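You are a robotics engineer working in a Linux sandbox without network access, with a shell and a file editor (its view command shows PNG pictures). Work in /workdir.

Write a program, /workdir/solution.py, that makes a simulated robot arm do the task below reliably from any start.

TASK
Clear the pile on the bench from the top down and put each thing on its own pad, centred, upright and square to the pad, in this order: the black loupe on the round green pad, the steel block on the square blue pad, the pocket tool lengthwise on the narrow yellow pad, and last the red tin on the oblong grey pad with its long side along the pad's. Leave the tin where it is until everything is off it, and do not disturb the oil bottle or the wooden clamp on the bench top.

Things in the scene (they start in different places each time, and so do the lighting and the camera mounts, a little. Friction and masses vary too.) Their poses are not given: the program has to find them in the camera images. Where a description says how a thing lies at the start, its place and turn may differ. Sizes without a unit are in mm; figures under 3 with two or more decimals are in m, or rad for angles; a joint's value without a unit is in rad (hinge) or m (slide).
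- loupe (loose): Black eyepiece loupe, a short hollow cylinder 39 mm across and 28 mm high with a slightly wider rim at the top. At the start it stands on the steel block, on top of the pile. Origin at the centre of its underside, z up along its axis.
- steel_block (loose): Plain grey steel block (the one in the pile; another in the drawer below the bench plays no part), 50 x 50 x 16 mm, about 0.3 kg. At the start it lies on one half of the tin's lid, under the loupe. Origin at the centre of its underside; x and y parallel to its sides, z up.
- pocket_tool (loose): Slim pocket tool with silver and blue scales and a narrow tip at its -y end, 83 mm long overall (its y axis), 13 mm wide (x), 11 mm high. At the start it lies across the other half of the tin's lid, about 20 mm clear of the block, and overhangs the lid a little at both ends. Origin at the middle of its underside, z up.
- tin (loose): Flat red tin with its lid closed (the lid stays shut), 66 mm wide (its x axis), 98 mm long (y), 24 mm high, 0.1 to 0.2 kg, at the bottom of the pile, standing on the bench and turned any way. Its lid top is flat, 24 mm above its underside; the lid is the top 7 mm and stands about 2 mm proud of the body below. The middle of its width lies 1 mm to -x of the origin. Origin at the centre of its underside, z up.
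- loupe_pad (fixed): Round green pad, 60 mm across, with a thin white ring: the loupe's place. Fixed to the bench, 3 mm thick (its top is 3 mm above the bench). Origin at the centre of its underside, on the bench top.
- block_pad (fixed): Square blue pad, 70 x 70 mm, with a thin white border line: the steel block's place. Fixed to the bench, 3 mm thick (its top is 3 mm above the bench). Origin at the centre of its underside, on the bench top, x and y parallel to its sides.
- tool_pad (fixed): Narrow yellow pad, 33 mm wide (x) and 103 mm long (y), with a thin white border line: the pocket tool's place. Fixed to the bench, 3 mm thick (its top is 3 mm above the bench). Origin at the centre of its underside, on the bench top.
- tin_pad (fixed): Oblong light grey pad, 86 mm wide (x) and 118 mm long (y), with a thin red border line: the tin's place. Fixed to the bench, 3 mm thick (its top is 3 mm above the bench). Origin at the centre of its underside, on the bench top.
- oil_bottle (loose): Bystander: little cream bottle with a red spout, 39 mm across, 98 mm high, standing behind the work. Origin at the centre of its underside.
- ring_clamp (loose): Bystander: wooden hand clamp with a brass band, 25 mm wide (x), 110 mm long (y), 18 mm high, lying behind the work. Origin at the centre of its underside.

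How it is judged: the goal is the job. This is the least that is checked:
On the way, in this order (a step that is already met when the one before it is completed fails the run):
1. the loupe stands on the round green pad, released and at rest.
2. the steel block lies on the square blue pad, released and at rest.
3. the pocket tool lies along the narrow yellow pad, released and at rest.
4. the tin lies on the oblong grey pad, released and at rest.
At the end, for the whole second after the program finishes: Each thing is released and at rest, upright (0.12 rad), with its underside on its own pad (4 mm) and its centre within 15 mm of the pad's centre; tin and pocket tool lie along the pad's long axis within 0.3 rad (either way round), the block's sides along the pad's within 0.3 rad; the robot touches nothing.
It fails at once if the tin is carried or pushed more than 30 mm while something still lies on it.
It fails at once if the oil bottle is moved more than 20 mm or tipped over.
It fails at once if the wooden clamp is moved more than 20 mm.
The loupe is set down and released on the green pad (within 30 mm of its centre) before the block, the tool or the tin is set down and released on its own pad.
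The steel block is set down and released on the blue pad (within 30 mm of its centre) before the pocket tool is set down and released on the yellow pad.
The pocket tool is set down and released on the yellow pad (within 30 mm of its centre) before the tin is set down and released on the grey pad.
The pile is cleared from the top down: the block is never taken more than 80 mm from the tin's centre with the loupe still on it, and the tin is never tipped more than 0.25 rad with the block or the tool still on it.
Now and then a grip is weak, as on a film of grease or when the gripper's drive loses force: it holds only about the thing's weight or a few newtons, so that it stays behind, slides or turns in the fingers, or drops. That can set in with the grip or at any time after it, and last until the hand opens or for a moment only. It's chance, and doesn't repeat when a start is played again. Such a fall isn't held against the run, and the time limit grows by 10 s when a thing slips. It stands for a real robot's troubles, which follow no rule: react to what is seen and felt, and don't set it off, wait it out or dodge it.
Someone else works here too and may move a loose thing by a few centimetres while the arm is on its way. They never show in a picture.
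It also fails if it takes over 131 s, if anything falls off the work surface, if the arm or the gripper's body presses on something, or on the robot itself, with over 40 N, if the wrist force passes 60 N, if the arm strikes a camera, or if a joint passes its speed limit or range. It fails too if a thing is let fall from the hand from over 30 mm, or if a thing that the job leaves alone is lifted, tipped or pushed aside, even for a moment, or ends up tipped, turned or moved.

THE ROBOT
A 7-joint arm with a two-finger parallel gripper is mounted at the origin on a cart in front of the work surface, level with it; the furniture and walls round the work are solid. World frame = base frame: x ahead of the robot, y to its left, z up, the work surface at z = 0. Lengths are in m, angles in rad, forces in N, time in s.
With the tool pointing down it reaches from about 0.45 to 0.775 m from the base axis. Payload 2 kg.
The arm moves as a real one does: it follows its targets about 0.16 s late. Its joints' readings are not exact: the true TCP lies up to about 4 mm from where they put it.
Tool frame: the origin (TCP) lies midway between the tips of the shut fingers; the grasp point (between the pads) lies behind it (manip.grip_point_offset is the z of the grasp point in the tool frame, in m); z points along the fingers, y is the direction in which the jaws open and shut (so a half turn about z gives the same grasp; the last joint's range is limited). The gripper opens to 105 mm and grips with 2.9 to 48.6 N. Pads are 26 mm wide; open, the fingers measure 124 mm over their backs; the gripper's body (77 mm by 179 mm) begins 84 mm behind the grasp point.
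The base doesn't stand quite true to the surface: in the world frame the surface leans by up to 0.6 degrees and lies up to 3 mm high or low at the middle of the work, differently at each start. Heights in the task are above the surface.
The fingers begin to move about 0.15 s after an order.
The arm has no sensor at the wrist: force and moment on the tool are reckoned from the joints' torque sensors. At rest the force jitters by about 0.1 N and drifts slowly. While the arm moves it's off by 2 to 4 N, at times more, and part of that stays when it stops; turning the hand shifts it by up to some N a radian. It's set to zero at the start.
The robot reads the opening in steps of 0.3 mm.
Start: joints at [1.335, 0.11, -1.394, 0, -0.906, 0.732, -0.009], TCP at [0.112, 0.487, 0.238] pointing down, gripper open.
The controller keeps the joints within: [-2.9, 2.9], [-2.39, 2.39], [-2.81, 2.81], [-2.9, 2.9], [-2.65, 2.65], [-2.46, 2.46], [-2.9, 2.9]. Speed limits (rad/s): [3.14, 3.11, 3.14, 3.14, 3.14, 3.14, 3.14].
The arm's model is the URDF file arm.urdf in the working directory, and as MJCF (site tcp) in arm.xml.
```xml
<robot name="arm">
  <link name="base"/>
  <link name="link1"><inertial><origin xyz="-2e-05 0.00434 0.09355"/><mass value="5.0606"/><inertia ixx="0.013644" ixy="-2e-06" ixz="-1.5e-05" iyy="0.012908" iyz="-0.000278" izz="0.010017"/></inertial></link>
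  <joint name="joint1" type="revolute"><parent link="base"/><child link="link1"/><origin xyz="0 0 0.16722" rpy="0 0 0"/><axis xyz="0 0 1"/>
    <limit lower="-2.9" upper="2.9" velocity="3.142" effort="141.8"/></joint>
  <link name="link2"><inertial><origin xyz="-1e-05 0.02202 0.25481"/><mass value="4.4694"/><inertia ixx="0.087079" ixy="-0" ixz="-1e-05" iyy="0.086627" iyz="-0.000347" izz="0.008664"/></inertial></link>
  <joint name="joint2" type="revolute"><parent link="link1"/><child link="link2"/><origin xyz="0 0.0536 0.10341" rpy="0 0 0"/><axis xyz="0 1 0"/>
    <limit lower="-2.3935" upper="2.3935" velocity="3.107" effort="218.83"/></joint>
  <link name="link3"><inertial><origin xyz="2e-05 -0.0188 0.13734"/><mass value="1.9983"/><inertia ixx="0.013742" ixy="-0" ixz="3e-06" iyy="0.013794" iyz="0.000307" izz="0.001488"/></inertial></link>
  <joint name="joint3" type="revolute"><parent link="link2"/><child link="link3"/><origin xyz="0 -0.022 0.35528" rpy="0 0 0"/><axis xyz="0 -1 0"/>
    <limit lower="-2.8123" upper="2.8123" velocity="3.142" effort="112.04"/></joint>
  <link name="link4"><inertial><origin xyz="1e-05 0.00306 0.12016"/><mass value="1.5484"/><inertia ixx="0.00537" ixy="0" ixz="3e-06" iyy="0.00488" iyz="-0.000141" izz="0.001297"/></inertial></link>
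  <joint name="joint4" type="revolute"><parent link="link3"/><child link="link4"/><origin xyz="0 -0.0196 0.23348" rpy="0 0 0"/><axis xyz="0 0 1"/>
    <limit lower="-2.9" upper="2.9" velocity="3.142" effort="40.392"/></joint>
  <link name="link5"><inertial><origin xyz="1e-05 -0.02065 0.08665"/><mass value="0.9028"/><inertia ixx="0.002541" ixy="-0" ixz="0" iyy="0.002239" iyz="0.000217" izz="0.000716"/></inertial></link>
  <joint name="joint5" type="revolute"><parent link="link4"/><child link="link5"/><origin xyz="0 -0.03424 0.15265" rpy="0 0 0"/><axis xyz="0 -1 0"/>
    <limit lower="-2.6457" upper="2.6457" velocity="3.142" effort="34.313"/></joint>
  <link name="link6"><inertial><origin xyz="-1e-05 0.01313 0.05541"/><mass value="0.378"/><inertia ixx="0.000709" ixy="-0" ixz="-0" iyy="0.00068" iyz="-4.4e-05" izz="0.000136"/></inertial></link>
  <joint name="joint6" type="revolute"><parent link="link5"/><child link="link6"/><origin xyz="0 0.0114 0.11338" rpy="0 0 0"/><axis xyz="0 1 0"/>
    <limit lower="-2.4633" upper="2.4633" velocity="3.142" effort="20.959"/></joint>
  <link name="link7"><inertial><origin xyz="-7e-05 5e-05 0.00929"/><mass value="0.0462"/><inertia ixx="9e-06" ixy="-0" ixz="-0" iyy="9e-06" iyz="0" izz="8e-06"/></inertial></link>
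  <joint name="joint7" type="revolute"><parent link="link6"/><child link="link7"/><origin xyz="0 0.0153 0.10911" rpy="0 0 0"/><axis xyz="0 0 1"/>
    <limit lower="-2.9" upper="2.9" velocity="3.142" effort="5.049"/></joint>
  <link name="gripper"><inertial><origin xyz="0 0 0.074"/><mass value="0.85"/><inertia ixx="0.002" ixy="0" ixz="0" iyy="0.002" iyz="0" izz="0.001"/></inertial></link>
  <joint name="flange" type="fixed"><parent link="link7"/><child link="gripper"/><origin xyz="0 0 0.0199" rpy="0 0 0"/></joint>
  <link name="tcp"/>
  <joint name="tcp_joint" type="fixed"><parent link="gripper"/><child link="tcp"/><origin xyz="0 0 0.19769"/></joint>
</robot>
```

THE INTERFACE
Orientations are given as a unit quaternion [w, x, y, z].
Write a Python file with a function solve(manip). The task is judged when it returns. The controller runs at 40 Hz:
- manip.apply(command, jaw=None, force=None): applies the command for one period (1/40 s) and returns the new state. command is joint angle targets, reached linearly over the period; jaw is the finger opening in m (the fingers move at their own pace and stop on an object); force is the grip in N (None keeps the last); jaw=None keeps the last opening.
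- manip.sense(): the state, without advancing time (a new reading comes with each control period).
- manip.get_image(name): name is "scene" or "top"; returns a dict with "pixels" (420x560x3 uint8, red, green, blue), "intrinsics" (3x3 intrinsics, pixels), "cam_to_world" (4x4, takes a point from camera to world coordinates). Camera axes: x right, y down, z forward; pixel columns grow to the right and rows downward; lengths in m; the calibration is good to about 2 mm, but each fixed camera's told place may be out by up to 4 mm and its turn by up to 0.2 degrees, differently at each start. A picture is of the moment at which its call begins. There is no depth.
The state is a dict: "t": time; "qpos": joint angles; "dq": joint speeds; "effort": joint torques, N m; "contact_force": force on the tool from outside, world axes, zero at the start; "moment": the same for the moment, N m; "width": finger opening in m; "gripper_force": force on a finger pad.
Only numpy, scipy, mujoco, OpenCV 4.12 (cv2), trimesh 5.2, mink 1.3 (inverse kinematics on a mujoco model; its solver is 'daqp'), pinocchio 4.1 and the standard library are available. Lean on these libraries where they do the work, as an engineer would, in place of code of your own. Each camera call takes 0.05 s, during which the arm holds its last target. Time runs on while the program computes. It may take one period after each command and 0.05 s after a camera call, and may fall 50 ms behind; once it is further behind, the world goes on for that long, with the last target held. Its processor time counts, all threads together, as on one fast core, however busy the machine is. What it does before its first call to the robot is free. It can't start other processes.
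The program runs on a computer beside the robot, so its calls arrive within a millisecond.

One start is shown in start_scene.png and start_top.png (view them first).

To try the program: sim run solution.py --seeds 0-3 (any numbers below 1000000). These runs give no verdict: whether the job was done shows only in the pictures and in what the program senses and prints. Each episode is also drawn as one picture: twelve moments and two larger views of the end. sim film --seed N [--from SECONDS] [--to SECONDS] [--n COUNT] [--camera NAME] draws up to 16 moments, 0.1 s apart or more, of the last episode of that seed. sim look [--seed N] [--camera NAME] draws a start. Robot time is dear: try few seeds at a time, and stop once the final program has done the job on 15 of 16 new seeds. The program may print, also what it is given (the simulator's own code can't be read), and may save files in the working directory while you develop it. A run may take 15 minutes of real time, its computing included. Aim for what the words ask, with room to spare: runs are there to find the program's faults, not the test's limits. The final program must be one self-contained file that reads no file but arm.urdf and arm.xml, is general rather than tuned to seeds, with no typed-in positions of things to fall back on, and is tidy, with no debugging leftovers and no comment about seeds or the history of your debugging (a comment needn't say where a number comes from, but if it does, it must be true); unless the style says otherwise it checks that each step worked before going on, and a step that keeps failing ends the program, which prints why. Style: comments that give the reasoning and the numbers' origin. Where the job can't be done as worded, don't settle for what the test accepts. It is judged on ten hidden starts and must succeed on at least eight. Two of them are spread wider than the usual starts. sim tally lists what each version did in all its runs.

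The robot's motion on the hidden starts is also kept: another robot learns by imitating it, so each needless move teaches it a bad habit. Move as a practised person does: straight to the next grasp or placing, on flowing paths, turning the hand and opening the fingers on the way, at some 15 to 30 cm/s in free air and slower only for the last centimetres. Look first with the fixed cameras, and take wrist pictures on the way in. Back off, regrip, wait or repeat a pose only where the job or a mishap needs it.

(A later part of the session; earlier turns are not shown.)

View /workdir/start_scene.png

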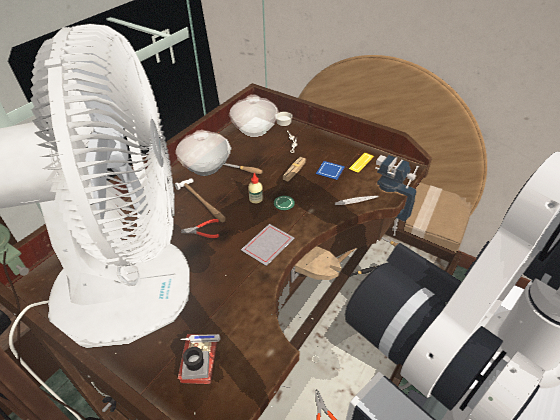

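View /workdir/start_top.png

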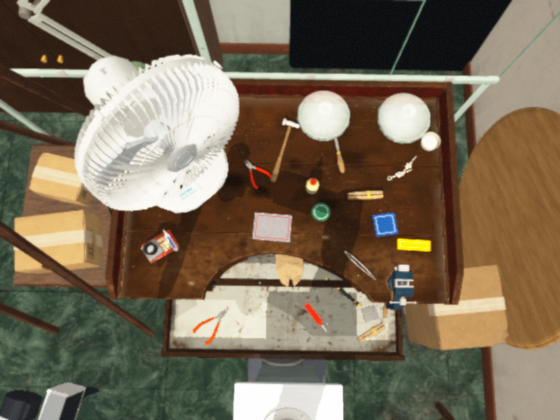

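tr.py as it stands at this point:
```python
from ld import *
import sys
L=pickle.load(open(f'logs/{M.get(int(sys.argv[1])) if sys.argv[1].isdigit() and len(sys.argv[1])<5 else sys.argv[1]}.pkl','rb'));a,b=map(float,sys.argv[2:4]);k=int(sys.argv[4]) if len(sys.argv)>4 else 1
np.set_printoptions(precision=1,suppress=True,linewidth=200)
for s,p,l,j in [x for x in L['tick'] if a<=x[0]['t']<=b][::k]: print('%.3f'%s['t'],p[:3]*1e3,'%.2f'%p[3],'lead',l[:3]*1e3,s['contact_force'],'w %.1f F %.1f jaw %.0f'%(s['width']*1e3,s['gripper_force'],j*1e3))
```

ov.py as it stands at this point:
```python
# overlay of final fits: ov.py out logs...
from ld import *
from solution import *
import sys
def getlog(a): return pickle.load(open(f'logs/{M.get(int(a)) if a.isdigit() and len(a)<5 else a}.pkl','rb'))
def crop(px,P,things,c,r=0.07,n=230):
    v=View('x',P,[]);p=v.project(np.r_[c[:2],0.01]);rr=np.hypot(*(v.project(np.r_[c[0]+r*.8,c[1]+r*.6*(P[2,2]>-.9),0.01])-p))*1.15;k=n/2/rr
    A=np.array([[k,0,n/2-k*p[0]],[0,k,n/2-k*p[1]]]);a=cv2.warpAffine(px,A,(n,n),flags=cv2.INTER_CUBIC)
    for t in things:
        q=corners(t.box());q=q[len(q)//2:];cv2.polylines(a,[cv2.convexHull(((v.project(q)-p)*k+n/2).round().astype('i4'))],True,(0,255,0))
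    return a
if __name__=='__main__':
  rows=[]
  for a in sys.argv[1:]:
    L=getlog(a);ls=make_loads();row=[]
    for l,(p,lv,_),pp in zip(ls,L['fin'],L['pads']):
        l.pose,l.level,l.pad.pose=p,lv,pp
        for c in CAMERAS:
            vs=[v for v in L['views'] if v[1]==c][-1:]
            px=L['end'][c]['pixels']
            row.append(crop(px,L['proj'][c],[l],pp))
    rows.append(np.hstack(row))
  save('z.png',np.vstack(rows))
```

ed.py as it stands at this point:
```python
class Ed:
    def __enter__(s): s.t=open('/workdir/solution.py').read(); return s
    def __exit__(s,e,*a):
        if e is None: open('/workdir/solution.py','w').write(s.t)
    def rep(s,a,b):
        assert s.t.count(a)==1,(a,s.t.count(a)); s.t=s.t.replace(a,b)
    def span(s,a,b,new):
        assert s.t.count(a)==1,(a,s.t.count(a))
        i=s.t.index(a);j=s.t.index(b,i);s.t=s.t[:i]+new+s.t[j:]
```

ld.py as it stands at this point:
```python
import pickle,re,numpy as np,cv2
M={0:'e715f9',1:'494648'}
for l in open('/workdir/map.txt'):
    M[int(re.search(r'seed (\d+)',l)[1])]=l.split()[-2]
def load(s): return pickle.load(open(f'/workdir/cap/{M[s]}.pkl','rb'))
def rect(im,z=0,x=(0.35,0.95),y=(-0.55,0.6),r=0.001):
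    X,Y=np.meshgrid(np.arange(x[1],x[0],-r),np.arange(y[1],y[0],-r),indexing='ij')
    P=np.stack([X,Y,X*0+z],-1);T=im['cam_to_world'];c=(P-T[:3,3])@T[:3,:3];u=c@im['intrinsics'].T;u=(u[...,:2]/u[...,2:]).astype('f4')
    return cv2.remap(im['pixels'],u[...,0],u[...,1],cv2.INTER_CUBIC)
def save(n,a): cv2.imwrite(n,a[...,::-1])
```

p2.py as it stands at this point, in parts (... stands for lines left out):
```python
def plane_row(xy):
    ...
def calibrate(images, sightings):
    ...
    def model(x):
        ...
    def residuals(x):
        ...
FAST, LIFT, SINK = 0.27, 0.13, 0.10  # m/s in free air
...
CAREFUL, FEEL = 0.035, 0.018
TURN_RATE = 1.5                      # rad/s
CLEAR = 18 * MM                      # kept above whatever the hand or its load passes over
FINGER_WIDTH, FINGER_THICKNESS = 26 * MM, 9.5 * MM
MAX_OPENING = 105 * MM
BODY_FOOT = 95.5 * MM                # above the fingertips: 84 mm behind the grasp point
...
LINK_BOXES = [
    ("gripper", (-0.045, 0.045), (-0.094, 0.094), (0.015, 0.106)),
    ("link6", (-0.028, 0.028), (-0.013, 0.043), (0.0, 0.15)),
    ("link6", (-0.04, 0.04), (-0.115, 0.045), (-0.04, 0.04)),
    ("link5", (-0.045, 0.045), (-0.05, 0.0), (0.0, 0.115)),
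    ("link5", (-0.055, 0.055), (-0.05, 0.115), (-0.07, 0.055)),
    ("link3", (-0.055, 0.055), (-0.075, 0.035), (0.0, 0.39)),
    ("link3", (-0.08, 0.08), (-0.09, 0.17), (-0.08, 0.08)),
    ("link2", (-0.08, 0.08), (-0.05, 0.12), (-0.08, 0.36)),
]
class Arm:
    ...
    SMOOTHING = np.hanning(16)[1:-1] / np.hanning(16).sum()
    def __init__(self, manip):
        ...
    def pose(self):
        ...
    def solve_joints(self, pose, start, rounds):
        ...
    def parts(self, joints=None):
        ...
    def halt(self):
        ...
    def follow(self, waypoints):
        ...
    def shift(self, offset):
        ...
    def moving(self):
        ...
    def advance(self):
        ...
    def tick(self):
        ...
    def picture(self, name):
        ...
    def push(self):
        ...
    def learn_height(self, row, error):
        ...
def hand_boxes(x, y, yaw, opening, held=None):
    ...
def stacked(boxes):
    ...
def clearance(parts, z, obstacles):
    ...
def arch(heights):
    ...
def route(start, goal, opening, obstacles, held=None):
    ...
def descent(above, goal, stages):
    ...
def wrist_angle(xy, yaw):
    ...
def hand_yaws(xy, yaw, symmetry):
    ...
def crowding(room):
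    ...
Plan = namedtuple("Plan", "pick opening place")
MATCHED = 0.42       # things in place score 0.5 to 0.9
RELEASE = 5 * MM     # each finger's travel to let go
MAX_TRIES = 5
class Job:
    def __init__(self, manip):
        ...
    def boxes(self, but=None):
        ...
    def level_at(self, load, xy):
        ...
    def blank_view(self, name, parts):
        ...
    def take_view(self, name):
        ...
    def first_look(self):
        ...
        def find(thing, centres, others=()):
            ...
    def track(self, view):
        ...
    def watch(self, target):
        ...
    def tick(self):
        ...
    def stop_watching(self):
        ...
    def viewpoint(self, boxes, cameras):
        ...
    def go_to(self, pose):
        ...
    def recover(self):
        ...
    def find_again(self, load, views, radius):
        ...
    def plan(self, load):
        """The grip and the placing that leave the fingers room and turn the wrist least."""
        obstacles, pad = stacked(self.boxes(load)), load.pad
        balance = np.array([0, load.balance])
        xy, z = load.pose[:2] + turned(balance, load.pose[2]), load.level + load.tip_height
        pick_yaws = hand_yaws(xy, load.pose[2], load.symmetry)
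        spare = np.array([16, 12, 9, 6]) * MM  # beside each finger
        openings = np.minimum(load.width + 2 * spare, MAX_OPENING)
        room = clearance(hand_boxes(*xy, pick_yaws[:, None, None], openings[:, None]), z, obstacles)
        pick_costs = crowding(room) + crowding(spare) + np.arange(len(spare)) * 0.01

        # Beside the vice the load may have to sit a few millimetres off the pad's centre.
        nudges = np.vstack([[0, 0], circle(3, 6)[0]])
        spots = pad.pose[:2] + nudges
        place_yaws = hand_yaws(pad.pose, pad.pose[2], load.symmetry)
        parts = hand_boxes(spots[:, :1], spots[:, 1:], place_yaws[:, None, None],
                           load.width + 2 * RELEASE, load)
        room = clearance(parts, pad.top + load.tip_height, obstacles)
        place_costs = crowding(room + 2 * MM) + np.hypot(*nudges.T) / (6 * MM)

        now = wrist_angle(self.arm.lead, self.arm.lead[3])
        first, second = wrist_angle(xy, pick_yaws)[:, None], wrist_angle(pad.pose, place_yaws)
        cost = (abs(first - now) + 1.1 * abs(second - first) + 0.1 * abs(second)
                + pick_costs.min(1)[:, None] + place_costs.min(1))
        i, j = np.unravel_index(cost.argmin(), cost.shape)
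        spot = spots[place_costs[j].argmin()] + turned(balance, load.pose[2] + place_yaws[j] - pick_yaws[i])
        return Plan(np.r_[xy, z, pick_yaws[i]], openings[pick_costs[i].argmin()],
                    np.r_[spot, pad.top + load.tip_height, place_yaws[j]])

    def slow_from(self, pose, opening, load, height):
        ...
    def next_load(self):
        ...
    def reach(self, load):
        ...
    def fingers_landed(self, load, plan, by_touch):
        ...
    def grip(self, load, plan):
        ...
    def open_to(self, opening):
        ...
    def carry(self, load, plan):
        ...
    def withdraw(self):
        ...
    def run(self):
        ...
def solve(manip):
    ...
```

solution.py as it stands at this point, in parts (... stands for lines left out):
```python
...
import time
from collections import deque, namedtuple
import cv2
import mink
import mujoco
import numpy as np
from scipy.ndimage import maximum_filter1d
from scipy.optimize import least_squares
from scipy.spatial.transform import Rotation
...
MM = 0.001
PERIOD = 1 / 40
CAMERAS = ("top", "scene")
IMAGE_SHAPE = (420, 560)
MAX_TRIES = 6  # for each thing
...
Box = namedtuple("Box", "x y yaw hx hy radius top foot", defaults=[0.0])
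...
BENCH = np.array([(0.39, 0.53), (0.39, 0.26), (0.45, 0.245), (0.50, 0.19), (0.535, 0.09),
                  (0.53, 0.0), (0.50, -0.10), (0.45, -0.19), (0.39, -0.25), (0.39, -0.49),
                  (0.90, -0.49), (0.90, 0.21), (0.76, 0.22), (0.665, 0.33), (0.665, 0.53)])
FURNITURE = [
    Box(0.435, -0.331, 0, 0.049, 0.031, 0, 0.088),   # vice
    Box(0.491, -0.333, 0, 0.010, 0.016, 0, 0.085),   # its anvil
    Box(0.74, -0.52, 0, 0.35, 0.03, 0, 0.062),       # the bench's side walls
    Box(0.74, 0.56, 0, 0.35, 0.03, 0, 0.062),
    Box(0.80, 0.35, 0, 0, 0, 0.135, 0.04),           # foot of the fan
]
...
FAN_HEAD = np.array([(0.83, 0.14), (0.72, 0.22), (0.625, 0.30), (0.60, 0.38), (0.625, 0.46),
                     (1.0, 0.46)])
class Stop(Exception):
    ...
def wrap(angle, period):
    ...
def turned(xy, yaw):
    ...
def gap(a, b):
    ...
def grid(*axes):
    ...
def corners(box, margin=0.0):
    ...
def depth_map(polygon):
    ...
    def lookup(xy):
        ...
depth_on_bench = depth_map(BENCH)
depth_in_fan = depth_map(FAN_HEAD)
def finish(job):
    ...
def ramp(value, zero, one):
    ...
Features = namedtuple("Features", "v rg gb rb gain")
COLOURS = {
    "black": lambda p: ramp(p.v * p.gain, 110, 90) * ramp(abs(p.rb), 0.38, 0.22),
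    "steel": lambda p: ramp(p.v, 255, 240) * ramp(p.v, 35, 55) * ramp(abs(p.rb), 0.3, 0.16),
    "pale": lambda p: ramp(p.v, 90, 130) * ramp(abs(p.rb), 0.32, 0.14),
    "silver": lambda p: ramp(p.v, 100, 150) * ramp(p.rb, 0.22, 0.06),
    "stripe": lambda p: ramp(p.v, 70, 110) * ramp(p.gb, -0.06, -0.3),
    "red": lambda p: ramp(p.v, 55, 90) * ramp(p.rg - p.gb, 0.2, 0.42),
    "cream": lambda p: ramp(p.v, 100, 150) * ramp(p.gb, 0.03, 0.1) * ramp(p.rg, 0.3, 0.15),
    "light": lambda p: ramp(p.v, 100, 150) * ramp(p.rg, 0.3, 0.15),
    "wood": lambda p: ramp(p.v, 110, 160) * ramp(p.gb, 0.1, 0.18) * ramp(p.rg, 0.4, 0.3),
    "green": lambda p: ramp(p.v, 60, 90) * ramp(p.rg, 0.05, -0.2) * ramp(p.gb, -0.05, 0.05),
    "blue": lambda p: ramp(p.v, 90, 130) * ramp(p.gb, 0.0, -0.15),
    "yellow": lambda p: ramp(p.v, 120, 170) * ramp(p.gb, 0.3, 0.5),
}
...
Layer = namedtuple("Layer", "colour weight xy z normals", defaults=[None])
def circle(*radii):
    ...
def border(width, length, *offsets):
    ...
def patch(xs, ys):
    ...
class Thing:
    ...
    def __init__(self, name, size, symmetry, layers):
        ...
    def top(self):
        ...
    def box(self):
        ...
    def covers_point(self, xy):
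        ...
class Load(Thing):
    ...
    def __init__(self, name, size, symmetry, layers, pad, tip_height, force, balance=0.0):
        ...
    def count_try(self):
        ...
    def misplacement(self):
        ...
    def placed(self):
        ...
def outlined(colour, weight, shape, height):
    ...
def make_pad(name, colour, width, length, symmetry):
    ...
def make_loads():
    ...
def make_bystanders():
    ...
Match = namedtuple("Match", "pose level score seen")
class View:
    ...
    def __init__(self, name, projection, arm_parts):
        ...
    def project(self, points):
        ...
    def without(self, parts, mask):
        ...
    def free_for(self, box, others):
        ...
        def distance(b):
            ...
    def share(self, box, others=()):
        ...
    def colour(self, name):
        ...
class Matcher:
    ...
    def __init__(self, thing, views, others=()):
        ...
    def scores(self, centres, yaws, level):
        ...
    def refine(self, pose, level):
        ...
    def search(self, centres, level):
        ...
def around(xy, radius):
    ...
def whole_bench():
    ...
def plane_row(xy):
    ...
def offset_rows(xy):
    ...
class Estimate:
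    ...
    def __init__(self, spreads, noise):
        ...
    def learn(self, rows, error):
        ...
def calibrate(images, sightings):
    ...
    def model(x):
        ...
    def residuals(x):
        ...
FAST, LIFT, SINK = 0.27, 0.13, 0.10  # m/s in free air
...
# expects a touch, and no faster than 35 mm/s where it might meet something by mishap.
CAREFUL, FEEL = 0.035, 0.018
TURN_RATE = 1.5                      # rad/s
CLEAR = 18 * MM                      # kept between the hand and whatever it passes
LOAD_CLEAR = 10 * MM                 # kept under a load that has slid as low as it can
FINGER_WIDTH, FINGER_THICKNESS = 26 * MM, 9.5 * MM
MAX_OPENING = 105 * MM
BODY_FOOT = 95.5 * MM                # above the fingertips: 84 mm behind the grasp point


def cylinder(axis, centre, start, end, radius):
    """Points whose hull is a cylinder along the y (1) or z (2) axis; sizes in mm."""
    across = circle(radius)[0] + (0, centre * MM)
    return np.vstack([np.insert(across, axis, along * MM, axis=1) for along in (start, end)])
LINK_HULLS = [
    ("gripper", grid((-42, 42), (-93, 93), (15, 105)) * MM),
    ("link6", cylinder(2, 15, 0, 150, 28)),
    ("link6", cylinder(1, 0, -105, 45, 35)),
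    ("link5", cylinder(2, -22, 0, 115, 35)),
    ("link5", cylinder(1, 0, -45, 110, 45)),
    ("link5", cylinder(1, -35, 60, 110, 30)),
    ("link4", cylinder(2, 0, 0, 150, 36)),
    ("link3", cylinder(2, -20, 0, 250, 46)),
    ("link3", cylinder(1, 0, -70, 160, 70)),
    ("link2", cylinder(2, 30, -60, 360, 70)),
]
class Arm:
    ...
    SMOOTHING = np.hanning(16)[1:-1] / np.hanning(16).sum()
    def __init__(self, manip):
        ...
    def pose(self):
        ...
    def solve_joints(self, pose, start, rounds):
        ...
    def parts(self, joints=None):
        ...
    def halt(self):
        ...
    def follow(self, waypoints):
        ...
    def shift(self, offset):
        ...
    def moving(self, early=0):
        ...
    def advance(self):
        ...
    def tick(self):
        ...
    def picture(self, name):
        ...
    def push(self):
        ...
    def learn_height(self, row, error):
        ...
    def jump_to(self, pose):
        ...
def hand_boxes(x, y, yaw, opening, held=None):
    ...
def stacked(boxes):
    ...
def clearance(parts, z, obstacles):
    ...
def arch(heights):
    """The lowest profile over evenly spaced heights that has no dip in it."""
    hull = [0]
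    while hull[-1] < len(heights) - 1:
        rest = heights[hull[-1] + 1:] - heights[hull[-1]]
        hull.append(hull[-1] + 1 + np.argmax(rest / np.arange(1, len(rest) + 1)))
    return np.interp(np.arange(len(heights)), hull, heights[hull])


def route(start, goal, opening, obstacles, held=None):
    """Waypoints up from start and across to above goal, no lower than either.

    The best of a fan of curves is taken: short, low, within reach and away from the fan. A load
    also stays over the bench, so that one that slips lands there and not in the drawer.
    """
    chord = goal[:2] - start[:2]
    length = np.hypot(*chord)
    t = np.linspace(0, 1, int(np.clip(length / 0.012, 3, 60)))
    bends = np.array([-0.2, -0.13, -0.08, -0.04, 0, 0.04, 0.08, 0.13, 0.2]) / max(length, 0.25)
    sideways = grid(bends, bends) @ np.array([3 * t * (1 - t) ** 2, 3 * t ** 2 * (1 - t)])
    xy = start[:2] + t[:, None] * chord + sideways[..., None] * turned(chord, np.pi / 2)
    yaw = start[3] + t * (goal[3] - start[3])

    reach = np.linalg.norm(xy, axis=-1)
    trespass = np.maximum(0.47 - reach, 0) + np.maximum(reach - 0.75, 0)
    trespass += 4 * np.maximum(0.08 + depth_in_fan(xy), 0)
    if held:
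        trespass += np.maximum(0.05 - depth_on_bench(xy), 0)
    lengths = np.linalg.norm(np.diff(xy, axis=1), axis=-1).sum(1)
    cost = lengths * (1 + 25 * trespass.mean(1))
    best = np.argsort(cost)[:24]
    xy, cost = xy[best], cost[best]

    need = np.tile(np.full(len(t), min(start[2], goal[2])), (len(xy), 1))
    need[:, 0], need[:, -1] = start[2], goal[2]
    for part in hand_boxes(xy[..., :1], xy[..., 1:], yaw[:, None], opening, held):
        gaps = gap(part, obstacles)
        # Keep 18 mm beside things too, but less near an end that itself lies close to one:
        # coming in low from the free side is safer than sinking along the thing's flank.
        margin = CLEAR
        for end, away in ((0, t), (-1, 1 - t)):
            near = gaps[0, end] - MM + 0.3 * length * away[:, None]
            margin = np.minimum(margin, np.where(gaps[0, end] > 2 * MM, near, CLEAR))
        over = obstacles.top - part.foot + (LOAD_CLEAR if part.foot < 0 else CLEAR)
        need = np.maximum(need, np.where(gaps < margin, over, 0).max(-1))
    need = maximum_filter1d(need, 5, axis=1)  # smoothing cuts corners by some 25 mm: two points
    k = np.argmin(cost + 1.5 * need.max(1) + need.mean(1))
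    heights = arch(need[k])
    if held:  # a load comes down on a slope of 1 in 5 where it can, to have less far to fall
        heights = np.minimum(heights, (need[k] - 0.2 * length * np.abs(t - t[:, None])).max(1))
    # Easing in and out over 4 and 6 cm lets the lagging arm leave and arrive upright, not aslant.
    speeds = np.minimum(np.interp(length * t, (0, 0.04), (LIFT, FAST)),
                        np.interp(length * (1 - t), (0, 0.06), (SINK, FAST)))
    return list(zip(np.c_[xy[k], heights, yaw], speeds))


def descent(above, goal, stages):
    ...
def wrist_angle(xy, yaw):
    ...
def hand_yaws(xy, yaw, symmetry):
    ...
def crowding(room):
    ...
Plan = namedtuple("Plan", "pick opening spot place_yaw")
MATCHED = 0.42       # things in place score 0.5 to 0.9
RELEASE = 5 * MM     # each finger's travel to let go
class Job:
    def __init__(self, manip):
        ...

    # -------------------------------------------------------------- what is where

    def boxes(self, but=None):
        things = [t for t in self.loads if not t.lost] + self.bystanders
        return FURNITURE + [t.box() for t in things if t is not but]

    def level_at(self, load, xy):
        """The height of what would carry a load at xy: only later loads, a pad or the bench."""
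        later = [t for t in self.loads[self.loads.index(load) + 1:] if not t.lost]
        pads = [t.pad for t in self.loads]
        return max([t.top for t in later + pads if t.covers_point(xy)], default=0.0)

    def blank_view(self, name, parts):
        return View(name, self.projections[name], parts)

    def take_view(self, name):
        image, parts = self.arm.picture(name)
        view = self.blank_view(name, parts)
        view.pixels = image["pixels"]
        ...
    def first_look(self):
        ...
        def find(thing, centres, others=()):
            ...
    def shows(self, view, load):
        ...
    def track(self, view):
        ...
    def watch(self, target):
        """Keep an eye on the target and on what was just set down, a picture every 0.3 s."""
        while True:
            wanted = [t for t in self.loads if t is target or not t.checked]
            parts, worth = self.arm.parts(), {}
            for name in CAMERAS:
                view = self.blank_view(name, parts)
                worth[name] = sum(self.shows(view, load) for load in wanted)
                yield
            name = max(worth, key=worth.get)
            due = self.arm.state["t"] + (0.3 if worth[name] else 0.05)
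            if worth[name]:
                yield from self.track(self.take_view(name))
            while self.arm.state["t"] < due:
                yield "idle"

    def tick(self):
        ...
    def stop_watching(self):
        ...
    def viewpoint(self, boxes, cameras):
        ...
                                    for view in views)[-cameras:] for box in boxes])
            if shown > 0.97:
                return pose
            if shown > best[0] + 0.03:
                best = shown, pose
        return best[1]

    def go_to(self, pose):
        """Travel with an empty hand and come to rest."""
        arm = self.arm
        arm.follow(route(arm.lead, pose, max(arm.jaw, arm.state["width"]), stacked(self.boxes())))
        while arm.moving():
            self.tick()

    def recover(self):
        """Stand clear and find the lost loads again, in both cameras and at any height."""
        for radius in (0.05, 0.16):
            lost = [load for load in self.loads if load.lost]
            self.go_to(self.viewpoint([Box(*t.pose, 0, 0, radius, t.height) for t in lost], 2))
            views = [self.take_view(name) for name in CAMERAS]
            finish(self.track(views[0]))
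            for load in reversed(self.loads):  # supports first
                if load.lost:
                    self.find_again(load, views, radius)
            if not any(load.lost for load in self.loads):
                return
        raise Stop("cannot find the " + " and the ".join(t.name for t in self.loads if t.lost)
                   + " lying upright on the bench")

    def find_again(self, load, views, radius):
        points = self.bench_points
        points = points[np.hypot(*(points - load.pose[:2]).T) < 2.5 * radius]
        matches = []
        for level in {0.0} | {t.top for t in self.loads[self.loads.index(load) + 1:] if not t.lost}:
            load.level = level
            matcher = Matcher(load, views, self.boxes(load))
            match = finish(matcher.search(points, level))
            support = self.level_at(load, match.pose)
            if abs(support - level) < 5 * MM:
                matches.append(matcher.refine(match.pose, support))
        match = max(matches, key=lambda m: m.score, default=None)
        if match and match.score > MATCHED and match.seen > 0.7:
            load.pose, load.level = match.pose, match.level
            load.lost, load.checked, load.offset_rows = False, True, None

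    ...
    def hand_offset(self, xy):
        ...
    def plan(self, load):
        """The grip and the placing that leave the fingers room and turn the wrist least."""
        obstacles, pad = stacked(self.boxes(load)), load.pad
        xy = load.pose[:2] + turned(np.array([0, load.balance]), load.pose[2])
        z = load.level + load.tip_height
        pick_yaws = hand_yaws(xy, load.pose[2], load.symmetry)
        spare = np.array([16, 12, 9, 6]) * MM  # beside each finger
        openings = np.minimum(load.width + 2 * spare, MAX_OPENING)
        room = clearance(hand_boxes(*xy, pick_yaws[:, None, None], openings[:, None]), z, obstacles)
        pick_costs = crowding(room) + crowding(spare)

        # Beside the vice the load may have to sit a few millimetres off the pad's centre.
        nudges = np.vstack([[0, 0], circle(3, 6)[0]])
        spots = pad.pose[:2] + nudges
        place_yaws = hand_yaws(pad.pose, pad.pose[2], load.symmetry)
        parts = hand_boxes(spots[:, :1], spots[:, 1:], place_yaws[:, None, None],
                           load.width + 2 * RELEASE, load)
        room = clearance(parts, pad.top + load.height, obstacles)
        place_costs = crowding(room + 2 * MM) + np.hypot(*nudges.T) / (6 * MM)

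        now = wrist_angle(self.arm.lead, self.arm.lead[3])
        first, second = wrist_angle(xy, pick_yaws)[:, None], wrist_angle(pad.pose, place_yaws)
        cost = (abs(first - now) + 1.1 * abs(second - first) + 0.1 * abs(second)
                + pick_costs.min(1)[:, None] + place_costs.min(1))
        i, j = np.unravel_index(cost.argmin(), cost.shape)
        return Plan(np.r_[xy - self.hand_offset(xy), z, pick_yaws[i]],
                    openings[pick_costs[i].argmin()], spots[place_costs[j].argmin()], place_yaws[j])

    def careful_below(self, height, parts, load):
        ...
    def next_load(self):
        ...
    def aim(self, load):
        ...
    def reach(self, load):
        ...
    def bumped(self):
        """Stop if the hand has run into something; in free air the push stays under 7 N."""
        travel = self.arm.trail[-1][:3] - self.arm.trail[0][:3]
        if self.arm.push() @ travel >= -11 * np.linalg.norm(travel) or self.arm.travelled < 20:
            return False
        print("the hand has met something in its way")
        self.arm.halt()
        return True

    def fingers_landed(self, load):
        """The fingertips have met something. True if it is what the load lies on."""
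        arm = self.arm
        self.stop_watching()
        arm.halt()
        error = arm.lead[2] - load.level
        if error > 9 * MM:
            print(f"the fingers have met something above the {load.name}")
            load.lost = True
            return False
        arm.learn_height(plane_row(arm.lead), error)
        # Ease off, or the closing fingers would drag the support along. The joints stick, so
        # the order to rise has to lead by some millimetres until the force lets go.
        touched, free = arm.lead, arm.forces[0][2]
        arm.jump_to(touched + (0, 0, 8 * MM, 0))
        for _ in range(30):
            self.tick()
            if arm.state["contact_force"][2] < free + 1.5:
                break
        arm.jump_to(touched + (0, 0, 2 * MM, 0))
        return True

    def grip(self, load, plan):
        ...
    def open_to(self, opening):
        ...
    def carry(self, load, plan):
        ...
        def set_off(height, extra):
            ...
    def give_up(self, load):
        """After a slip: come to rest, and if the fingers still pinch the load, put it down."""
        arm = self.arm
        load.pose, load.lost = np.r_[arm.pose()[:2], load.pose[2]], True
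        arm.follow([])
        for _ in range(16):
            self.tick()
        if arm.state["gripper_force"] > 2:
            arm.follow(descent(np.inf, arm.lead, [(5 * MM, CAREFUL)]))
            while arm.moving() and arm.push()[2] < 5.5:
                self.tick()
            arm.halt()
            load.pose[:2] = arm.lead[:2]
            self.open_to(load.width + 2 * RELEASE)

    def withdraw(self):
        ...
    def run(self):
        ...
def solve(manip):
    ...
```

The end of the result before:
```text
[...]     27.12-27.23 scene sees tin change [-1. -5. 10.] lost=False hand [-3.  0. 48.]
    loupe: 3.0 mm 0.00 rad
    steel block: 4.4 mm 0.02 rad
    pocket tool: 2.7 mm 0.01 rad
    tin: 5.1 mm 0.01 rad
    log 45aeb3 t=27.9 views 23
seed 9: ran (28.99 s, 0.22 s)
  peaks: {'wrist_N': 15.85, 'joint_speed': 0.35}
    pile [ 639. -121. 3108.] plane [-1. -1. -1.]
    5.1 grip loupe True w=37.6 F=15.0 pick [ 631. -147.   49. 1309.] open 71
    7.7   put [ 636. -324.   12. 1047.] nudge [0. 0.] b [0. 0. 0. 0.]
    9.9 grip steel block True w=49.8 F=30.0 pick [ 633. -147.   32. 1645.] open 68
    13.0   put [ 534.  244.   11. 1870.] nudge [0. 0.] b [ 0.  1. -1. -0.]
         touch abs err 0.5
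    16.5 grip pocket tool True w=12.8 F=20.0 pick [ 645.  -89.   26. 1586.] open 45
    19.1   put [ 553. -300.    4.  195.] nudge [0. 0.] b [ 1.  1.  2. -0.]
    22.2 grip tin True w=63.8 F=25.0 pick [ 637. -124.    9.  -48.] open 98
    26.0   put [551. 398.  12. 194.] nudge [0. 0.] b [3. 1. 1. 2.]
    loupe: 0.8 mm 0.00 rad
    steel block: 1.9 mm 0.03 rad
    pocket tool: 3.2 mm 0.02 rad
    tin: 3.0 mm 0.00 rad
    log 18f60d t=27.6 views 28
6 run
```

```bash
cd /workdir; python tr.py 6 20.1 21.9 2 | cut -c1-120
cat > pl.py <<'E'
from ov import *
rows=[]
for a in sys.argv[1:]:
    L=getlog(a);t=np.array([s['t'] for s,*_ in L['tick']]);P=np.array([p for s,p,*_ in L['tick']]);W=np.array([s['width'] for s,*_ in L['tick']]);q7=np.array([s['qpos'][6] for s,*_ in L['tick']])
    v=np.r_[0,np.linalg.norm(np.diff(P[:,:3],axis=0),axis=1)/np.diff(t)]
    im=np.full((330,1900,3),255,'u1');k=1400/t[-1]
    for y in(0,.1,.2,.3): cv2.line(im,(0,320-int(y*1000)),(1400,320-int(y*1000)),(220,220,220))
    for y,c in((v,(0,0,0)),(P[:,2],(255,0,0)),(W,(0,160,0)),(q7*.04+.15,(0,0,255))): cv2.polylines(im,[np.c_[t*k,320-y*1000].astype('i4')],False,c,1,cv2.LINE_AA)
    f=lambda p:np.c_[1650-p[:,1]*450,330-(p[:,0]-.1)*420].astype('i4')
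    cv2.polylines(im,[f(BENCH),f(FAN_HEAD)],True,(150,150,150));cv2.polylines(im,[f(P)],False,(0,0,0),1,cv2.LINE_AA)
    for b in L['by']: cv2.circle(im,tuple(f(b[None])[0].tolist()),8,(255,0,0))
    cv2.putText(im,a+' t=%.0f'%t[-1],(5,14),0,.5,(0,0,0));rows.append(im)
save('z.png',np.vstack(rows))
E
python pl.py 3 5 7 8
```

View /workdir/z.png

```text
20.117 [ 586.2 -255.4   28.6] 2.49 lead [ 585.9 -255.6   22.4] [0.2 0.2 1.3] w 45.1 F 0.0 jaw 45
20.167 [ 586.2 -255.5   27.6] 2.49 lead [ 585.9 -255.6   21.5] [0.3 0.5 1.5] w 45.1 F 0.0 jaw 45
20.217 [ 586.1 -255.5   26.7] 2.49 lead [ 585.9 -255.6   20.6] [-1.2  1.8 14.3] w 45.1 F 7.3 jaw 45
20.267 [ 586.2 -255.5   24.3] 2.49 lead [ 586.1 -255.5   32.4] [-3.   2.6 15.8] w 45.1 F 7.0 jaw 45
20.317 [ 586.2 -255.5   24.3] 2.49 lead [ 586.1 -255.5   32.4] [-3.   2.5 16. ] w 45.1 F 7.1 jaw 45
20.367 [ 586.1 -255.5   24.4] 2.49 lead [ 586.1 -255.5   32.4] [-0.6  1.3  8.3] w 45.1 F 3.3 jaw 45
20.417 [ 586.1 -255.5   24.5] 2.49 lead [ 586.1 -255.5   32.4] [0.9 0.3 2.4] w 45.1 F 0.3 jaw 45
20.467 [ 585.4 -255.2   24.6] 2.49 lead [ 586.1 -255.5   26.4] [0.  0.3 1.4] w 45.1 F 0.0 jaw 0
20.517 [ 585.1 -255.1   24.7] 2.49 lead [ 586.1 -255.5   26.4] [-0.   0.   1.6] w 45.1 F 0.0 jaw 0
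20.567 [ 585.1 -255.1   24.7] 2.49 lead [ 586.1 -255.5   26.4] [ 0.1 -0.2  2. ] w 45.1 F 0.0 jaw 0
20.617 [ 585.1 -255.1   24.7] 2.49 lead [ 586.1 -255.5   26.4] [-0.  -0.4  1.8] w 41.4 F 0.0 jaw 0
20.667 [ 585.1 -255.    24.7] 2.49 lead [ 586.1 -255.5   26.4] [-0.1 -0.1  2.3] w 34.2 F 0.6 jaw 0
20.717 [ 584.9 -255.    24.7] 2.49 lead [ 586.1 -255.5   26.4] [-1.6  1.   6.2] w 26.1 F 2.3 jaw 0
20.767 [ 584.8 -254.9   24.7] 2.49 lead [ 586.1 -255.5   26.4] [-1.5  1.2  6.1] w 17.7 F 2.7 jaw 0
20.817 [ 584.9 -255.    24.7] 2.49 lead [ 586.1 -255.5   26.4] [-0.1  0.3  4. ] w 12.8 F 21.3 jaw 0
20.867 [ 584.9 -255.    24.8] 2.49 lead [ 586.1 -255.5   26.4] [-0.8  0.5  3.1] w 12.8 F 20.5 jaw 0
20.917 [ 585.  -255.    24.8] 2.49 lead [ 586.1 -255.5   32.9] [-0.8  0.5  2.6] w 12.8 F 20.4 jaw 0
20.967 [ 585.1 -255.1   24.9] 2.49 lead [ 586.1 -255.5   26.4] [-0.3  0.   1. ] w 12.8 F 11.2 jaw 23
21.017 [ 585.2 -255.1   25. ] 2.49 lead [ 586.1 -255.5   26.4] [-0.1 -0.3  0.6] w 12.8 F 9.6 jaw 23
21.067 [ 585.3 -255.2   25.1] 2.49 lead [ 586.1 -255.5   26.4] [-0.  -0.3  0.4] w 12.8 F 9.4 jaw 23
21.117 [ 585.4 -255.2   25.2] 2.49 lead [ 586.1 -255.5   26.4] [ 0.  -0.7  1. ] w 14.0 F 0.0 jaw 23
21.167 [ 585.6 -255.3   25.4] 2.49 lead [ 586.1 -255.5   26.4] [ 0.1 -0.4  1. ] w 19.0 F 0.0 jaw 23
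21.217 [ 585.8 -255.4   25.8] 2.49 lead [ 586.1 -255.5   26.4] [ 0.  -0.4  0.6] w 21.5 F 0.0 jaw 0
21.267 [ 586.  -255.5   26.1] 2.49 lead [ 586.1 -255.5   26.4] [ 0.2 -0.4  1. ] w 22.4 F 0.0 jaw 0
21.317 [ 586.1 -255.5   26.3] 2.49 lead [ 586.1 -255.5   26.4] [ 0.4 -0.6  0.9] w 22.7 F 0.0 jaw 0
21.367 [ 586.  -255.5   26.3] 2.49 lead [ 586.1 -255.5   26.4] [ 0.2 -0.5  1. ] w 19.0 F 0.0 jaw 0
21.417 [ 586.  -255.5   26.3] 2.49 lead [ 586.1 -255.5   26.4] [ 0.6 -1.2  0.5] w 12.4 F 20.6 jaw 0
21.467 [ 586.  -255.5   26.3] 2.49 lead [ 586.1 -255.5   26.4] [ 0.1 -0.7  1.1] w 12.4 F 20.0 jaw 0
21.517 [ 586.  -255.5   26.3] 2.49 lead [ 586.1 -255.5   32.9] [ 0.1 -0.6  1. ] w 12.4 F 20.0 jaw 0
21.567 [ 586.  -255.5   26.3] 2.49 lead [ 586.1 -255.5   39.4] [ 0.1 -0.6  1.1] w 12.4 F 20.0 jaw 0
21.617 [ 586.  -255.5   26.4] 2.49 lead [ 586.1 -254.4   45. ] [ 0.1 -0.5  1.1] w 12.4 F 20.0 jaw 0
21.667 [ 586.  -255.5   26.5] 2.49 lead [ 585.8 -245.7   45. ] [ 0.3 -0.6  0.1] w 12.4 F 20.0 jaw 0
21.717 [ 586.1 -255.5   27.4] 2.49 lead [ 585.6 -235.5   45. ] [-0.4 -0.8  0.1] w 12.4 F 20.0 jaw 0
21.767 [ 586.7 -255.8   29.5] 2.49 lead [ 585.6 -223.4   45. ] [-0.1 -1.1  0.2] w 12.4 F 20.0 jaw 0
21.817 [ 586.7 -255.8   32.8] 2.49 lead [ 585.8 -210.1   45. ] [ 0.  -0.4 -0.5] w 12.4 F 20.0 jaw 0
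21.867 [ 586.1 -255.4   36.7] 2.49 lead [ 586.2 -196.6   45. ] [-0.3 -1.2 -0.7] w 12.4 F 20.0 jaw 0
```

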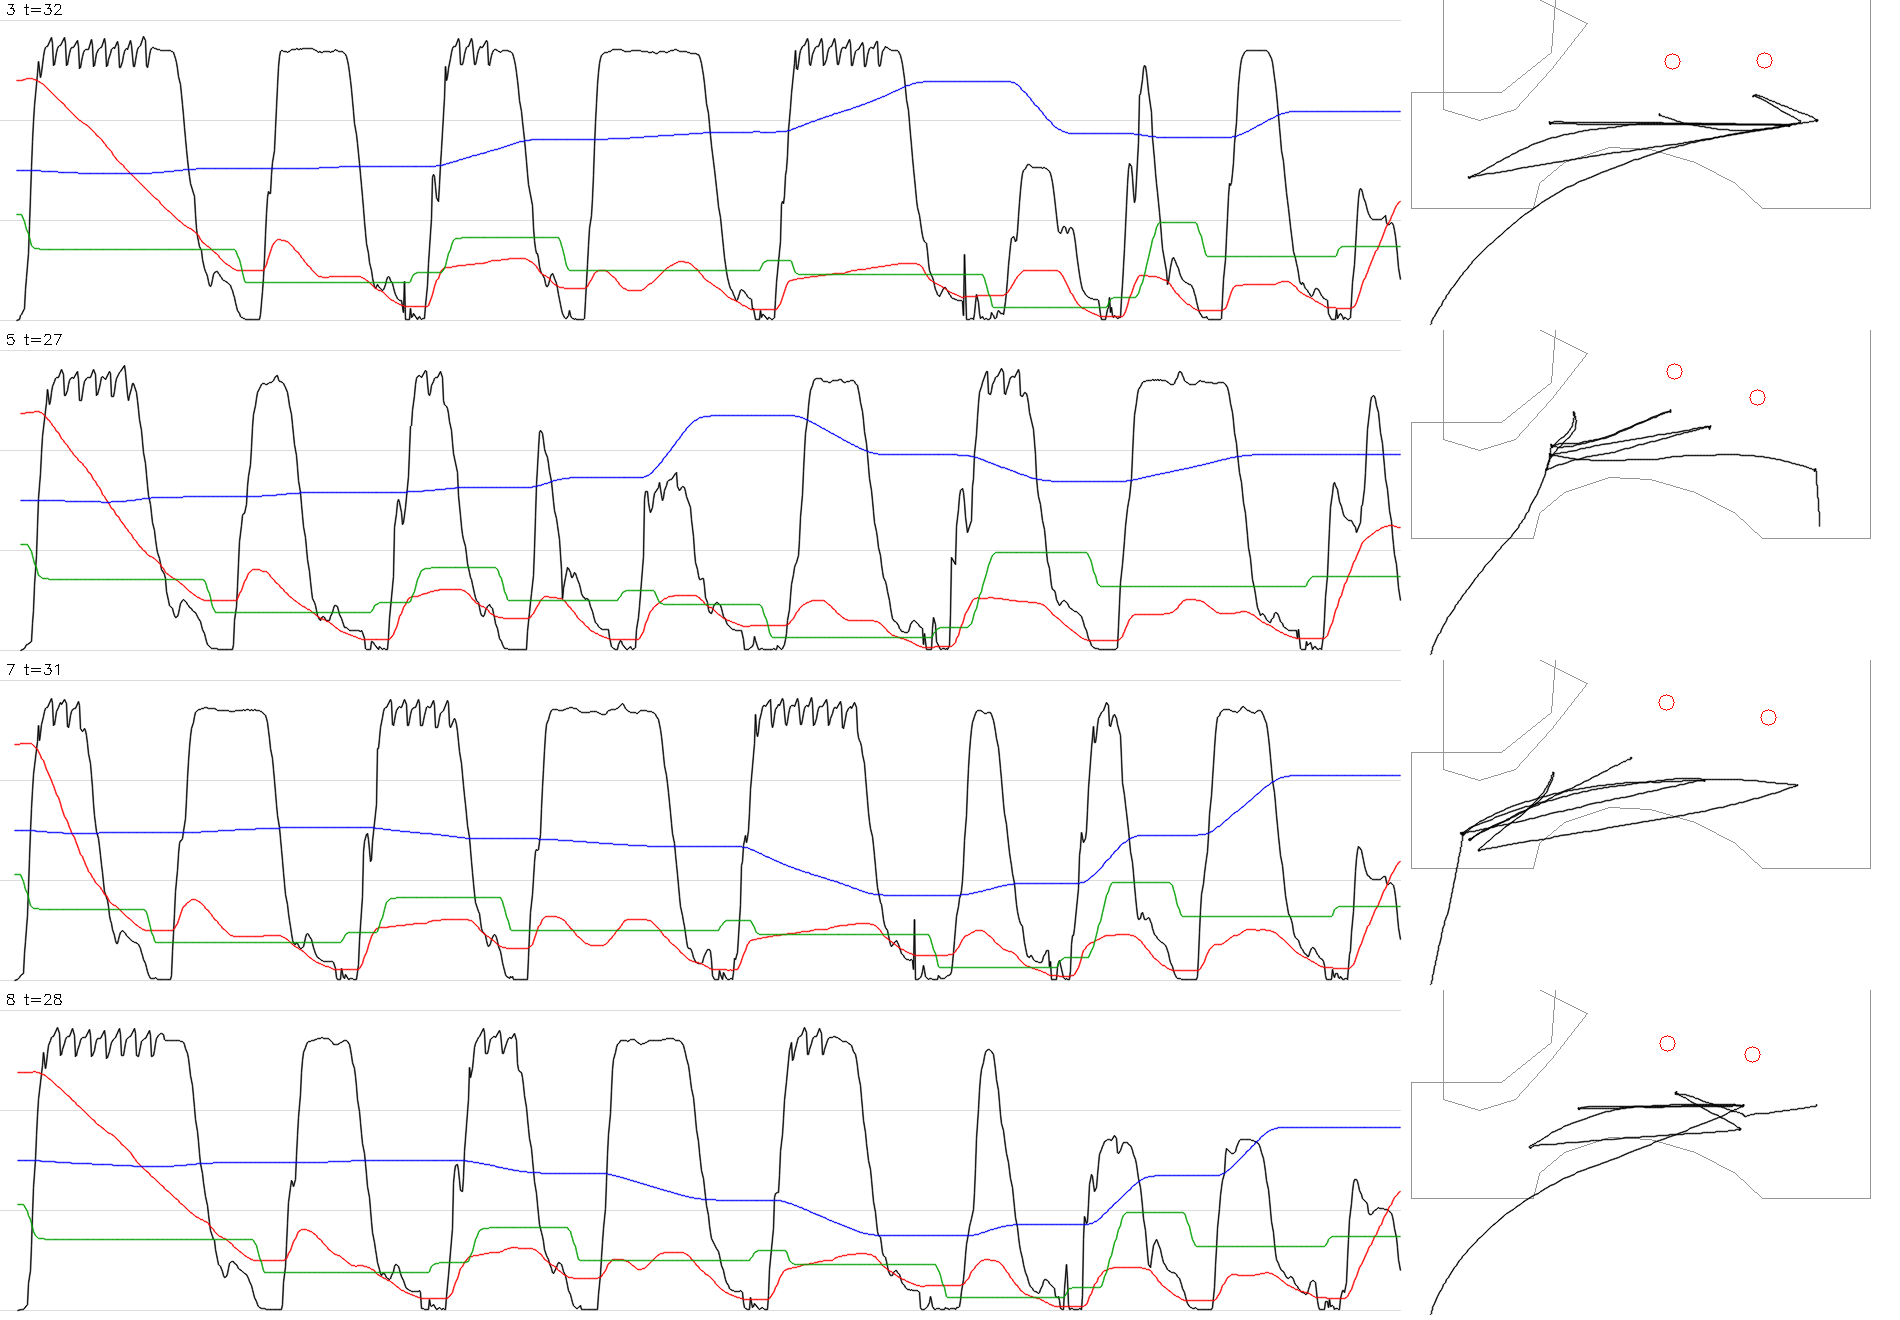

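```bash
cd /workdir; python - <<'E'
from ed import Ed
with Ed() as e:
    e.span('    k = np.argmin(cost + 1.5','    # Easing in and out','''    need = np.minimum(np.maximum.accumulate(need, 1),
                      np.maximum.accumulate(need[:, ::-1], 1)[:, ::-1])  # no dips on the way
    k = np.argmin(cost + need.max(1) + (4 if held else 1) * need.mean(1))
    heights = arch(need[k])
    if held:  # a load keeps low, on slopes of 1 in 5, to have less far to fall
        heights = np.minimum(heights, (need[k] - 0.2 * length * np.abs(t - t[:, None])).max(1))
''')
    e.rep('"""The lowest profile over evenly spaced heights that has no dip in it."""','"""The lowest arch (upper hull) over evenly spaced heights."""')
    e.span('        # Ease off, or the closing','        return True','''        # Ease off, or the closing fingers would drag the support along. The joints stick, so
        # the order to rise has to lead by some millimetres until the hand stirs.
        touched = arm.lead
        arm.jump_to(touched + (0, 0, 9 * MM, 0))
        for _ in range(30):
            self.tick()
            if arm.pose()[2] > touched[2] + 0.7 * MM:
                break
        arm.jump_to(touched + (0, 0, 2 * MM, 0))
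''')
    e.span('    def level_at','    def blank_view','''    def level_at(self, load, xy):
        """The height of what would carry a load at xy: another load, a pad or the bench."""
        lower = [t for t in self.loads if t is not load and not t.lost
                 and t.level < load.level + load.height / 2]
        pads = [t.pad for t in self.loads]
        return max([t.top for t in lower + pads if t.covers_point(xy)], default=0.0)

''')
    e.rep('''        for level in {0.0} | {t.top for t in self.loads[self.loads.index(load) + 1:] if not t.lost}:''','''        near = [t for t in self.loads if not t.lost and np.hypot(*(t.pose - load.pose)[:2]) < 0.2]
        for level in {0.0} | {t.top for t in near}:''')
    e.span('    def go_to(self','        while arm.moving()','''    def go_to(self, pose, rise_to=0.0):
        """Travel with an empty hand, first rising straight to a height, and come to rest."""
        arm = self.arm
        start = np.r_[arm.lead[:2], max(arm.lead[2], rise_to), arm.lead[3]]
        arm.follow(route(start, pose, max(arm.jaw, arm.state["width"]), stacked(self.boxes())))
''')
    e.rep('''            self.go_to(self.viewpoint([Box(*t.pose, 0, 0, radius, t.height) for t in lost], 2))
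''','''            areas = [Box(*load.pose, 0, 0, radius, load.height) for load in lost]
            # A lost load may be anywhere near the fingers: they first rise above the whole pile.
            self.go_to(self.viewpoint(areas, 2), rise_to=0.09)
''')
    e.rep('room = clearance(parts, pad.top + load.height, obstacles)','room = clearance(parts, pad.top + load.tip_height, obstacles)')
    e.rep('''BODY_FOOT = 95.5 * MM                # above the fingertips: 84 mm behind the grasp point''','''BODY_FOOT = 90 * MM                  # above the fingertips: 84 + 11.5 mm, less a margin''')
    e.rep('''            due = self.arm.state["t"] + (0.3 if worth[name] else 0.05)
''','''            far = target and np.hypot(*(target.pose[:2] - self.arm.lead[:2])) > 0.35
            due = self.arm.state["t"] + (0.05 if not worth[name] else 0.6 if far else 0.3)
''')
    e.rep('''"""Keep an eye on the target and on what was just set down, a picture every 0.3 s."""''','''"""Keep an eye on the target and on what was just set down, more often when near."""''')
E
cat > t4.py <<'E'
from ld import *
from solution import *
import solution as S
class Fake:
    def __init__(s,d,f): s.d=d;s.f=f
    def sense(s): return s.d['s']
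    def get_image(s,n): return dict(s.d[n][0],pixels=np.clip(s.f(s.d[n][0]['pixels'].astype('f4')),0,255).astype('u1'))
def run(s,f):
    j=Job(Fake(load(s),f));j.first_look();return j
ref=[run(s,lambda x:x) for s in range(24)]
th=lambda j:[l.pad for l in j.loads]+j.loads+j.bystanders
for n,f in dict(dark=lambda x:x*.72,bright=lambda x:x*1.2,warm=lambda x:x*(1.06,1,.92),cool=lambda x:x*(.94,1,1.08),haze=lambda x:x*.9+22).items():
    E=[];bad=[];sc=[]
    for s in range(24):
        try: j=run(s,f)
        except Stop as e: bad.append((s,str(e)));continue
        E.append([np.hypot(*(a.pose-b.pose)[:2])*1e3 for a,b in zip(th(j),th(ref[s]))])
        v=j.blank_view('top',[]);v.pixels=j.arm.manip.get_image('top')['pixels'];sc.append([Matcher(t,[v],j.boxes(t)).refine(t.pose,t.level).score for t in th(j)])
    print(n,np.max(E,0).round(1),np.min(sc,0).round(2),bad)
a=ref[0].arm
for r in(.40,.45,.7,.775,.8):
  for z in(0,.12):
    q=a.solve_joints(np.array([r,0,z,1.57]),np.array([0,.6,-1.2,0,-.7,.65,0]),30);q2=a.solve_joints(np.array([r+.005,0,z,1.57]),q,2);a.state=dict(a.state,qpos=q);print(r,z,q.round(2),(a.pose()*1e3).round(1)[:3],'rad/s at .27',(abs(q2-q).max()/.005*.27).round(2))
# bottle
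for zs,zb,zo,r in((80,55,62,14),(80,60,70,14),(85,60,70,16),(85,55,65,16),(82,50,60,17)):
  R=[]
  for s,j in enumerate(ref):
    b=j.bystanders[0];b.layers=[Layer("red",.4,circle(3)[0],zs*MM),outlined("cream",.6,circle(r),zb),outlined("cream",-1,circle(23,27),zo)];ms=[]
    for c in CAMERAS:
        v=j.blank_view(c,[]);v.pixels=load(s)[c][1]['pixels'];ms.append(Matcher(b,[v]).refine(b.pose,0))
    R.append([*(ms[1].pose-ms[0].pose)[:2]*1e3,ms[0].score,ms[1].score])
  print(zs,zb,zo,r,np.mean(R,0).round(2),np.abs(R).max(0).round(1))
E
python t4.py
```

```text
dark [1.3 1.2 1.2 1.4 2.8 2.2 0.9 1.3 4.1 2.3] [0.85 0.81 0.7  0.71 0.56 0.53 0.64 0.64 0.5  0.93] []
bright [  1.4   2.7   3.9   1.4   2.4   3.7   1.7   1.5   2.7 416.8] [0.79 0.61 0.53 0.65 0.33 0.19 0.56 0.62 0.64 0.49] []
warm [  0.9   2.1   3.3   1.3   2.2   2.4   5.8   0.9   1.9 187.4] [0.81 0.7  0.57 0.55 0.15 0.24 0.54 0.68 0.61 0.59] [(8, 'the steel block is not to be seen')]
cool [0.8 0.7 0.8 0.7 0.8 1.4 0.8 1.1 1.1 1. ] [0.78 0.66 0.6  0.63 0.66 0.6  0.78 0.69 0.59 0.84] []
haze [  3.3   2.8   7.2   3.4   3.9   2.1   1.8   2.3   2.6 680.4] [0.8  0.64 0.53 0.62 0.62 0.63 0.71 0.65 0.63 0.46] []
0.4 0 [-0.01  0.08 -2.01  0.   -0.74  0.32 -0.01] [400.   0.   0.] rad/s at .27 0.73
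0.4 0.12 [-0.01 -0.09 -1.86  0.   -0.89  0.48 -0.01] [400.   0. 120.] rad/s at .27 0.74
0.45 0 [-0.01  0.2  -1.87  0.   -0.72  0.35 -0.01] [450.   0.   0.] rad/s at .27 0.76
0.45 0.12 [-0.01  0.05 -1.73  0.   -0.85  0.51 -0.01] [450.   0. 120.] rad/s at .27 0.71
0.7 0 [-0.01  0.8  -1.04  0.   -0.61  0.69 -0.01] [700.   0.   0.] rad/s at .27 1.11
0.7 0.12 [-0.01  0.7  -0.92  0.   -0.67  0.85 -0.01] [700.   0. 120.] rad/s at .27 1.12
0.775 0 [-0.01  1.03 -0.69  0.   -0.52  0.9  -0.  ] [775.   0.   0.] rad/s at .27 1.41
0.775 0.12 [-0.01  0.95 -0.57  0.   -0.54  1.09 -0.  ] [775.   0. 120.] rad/s at .27 1.42
0.8 0 [-0.01  1.12 -0.55  0.   -0.47  1.   -0.  ] [800.   0.   0.] rad/s at .27 1.56
0.8 0.12 [-0.01  1.05 -0.42  0.   -0.44  1.23 -0.  ] [800.   0. 120.] rad/s at .27 2.23
80 55 62 14 [-3.98  1.38  0.7   0.72] [7.8 3.2 0.8 0.8]
80 60 70 14 [-4.55  2.25  0.69  0.63] [12.2  9.8  0.8  0.7]
85 60 70 16 [ 0.26 -0.47  0.62  0.56] [8.8 9.5 0.8 0.7]
85 55 65 16 [-1.94  1.37  0.64  0.64] [7.5 9.7 0.8 0.7]
82 50 60 17 [-0.33 -0.53  0.63  0.7 ] [7.6 9.7 0.8 0.8]
```

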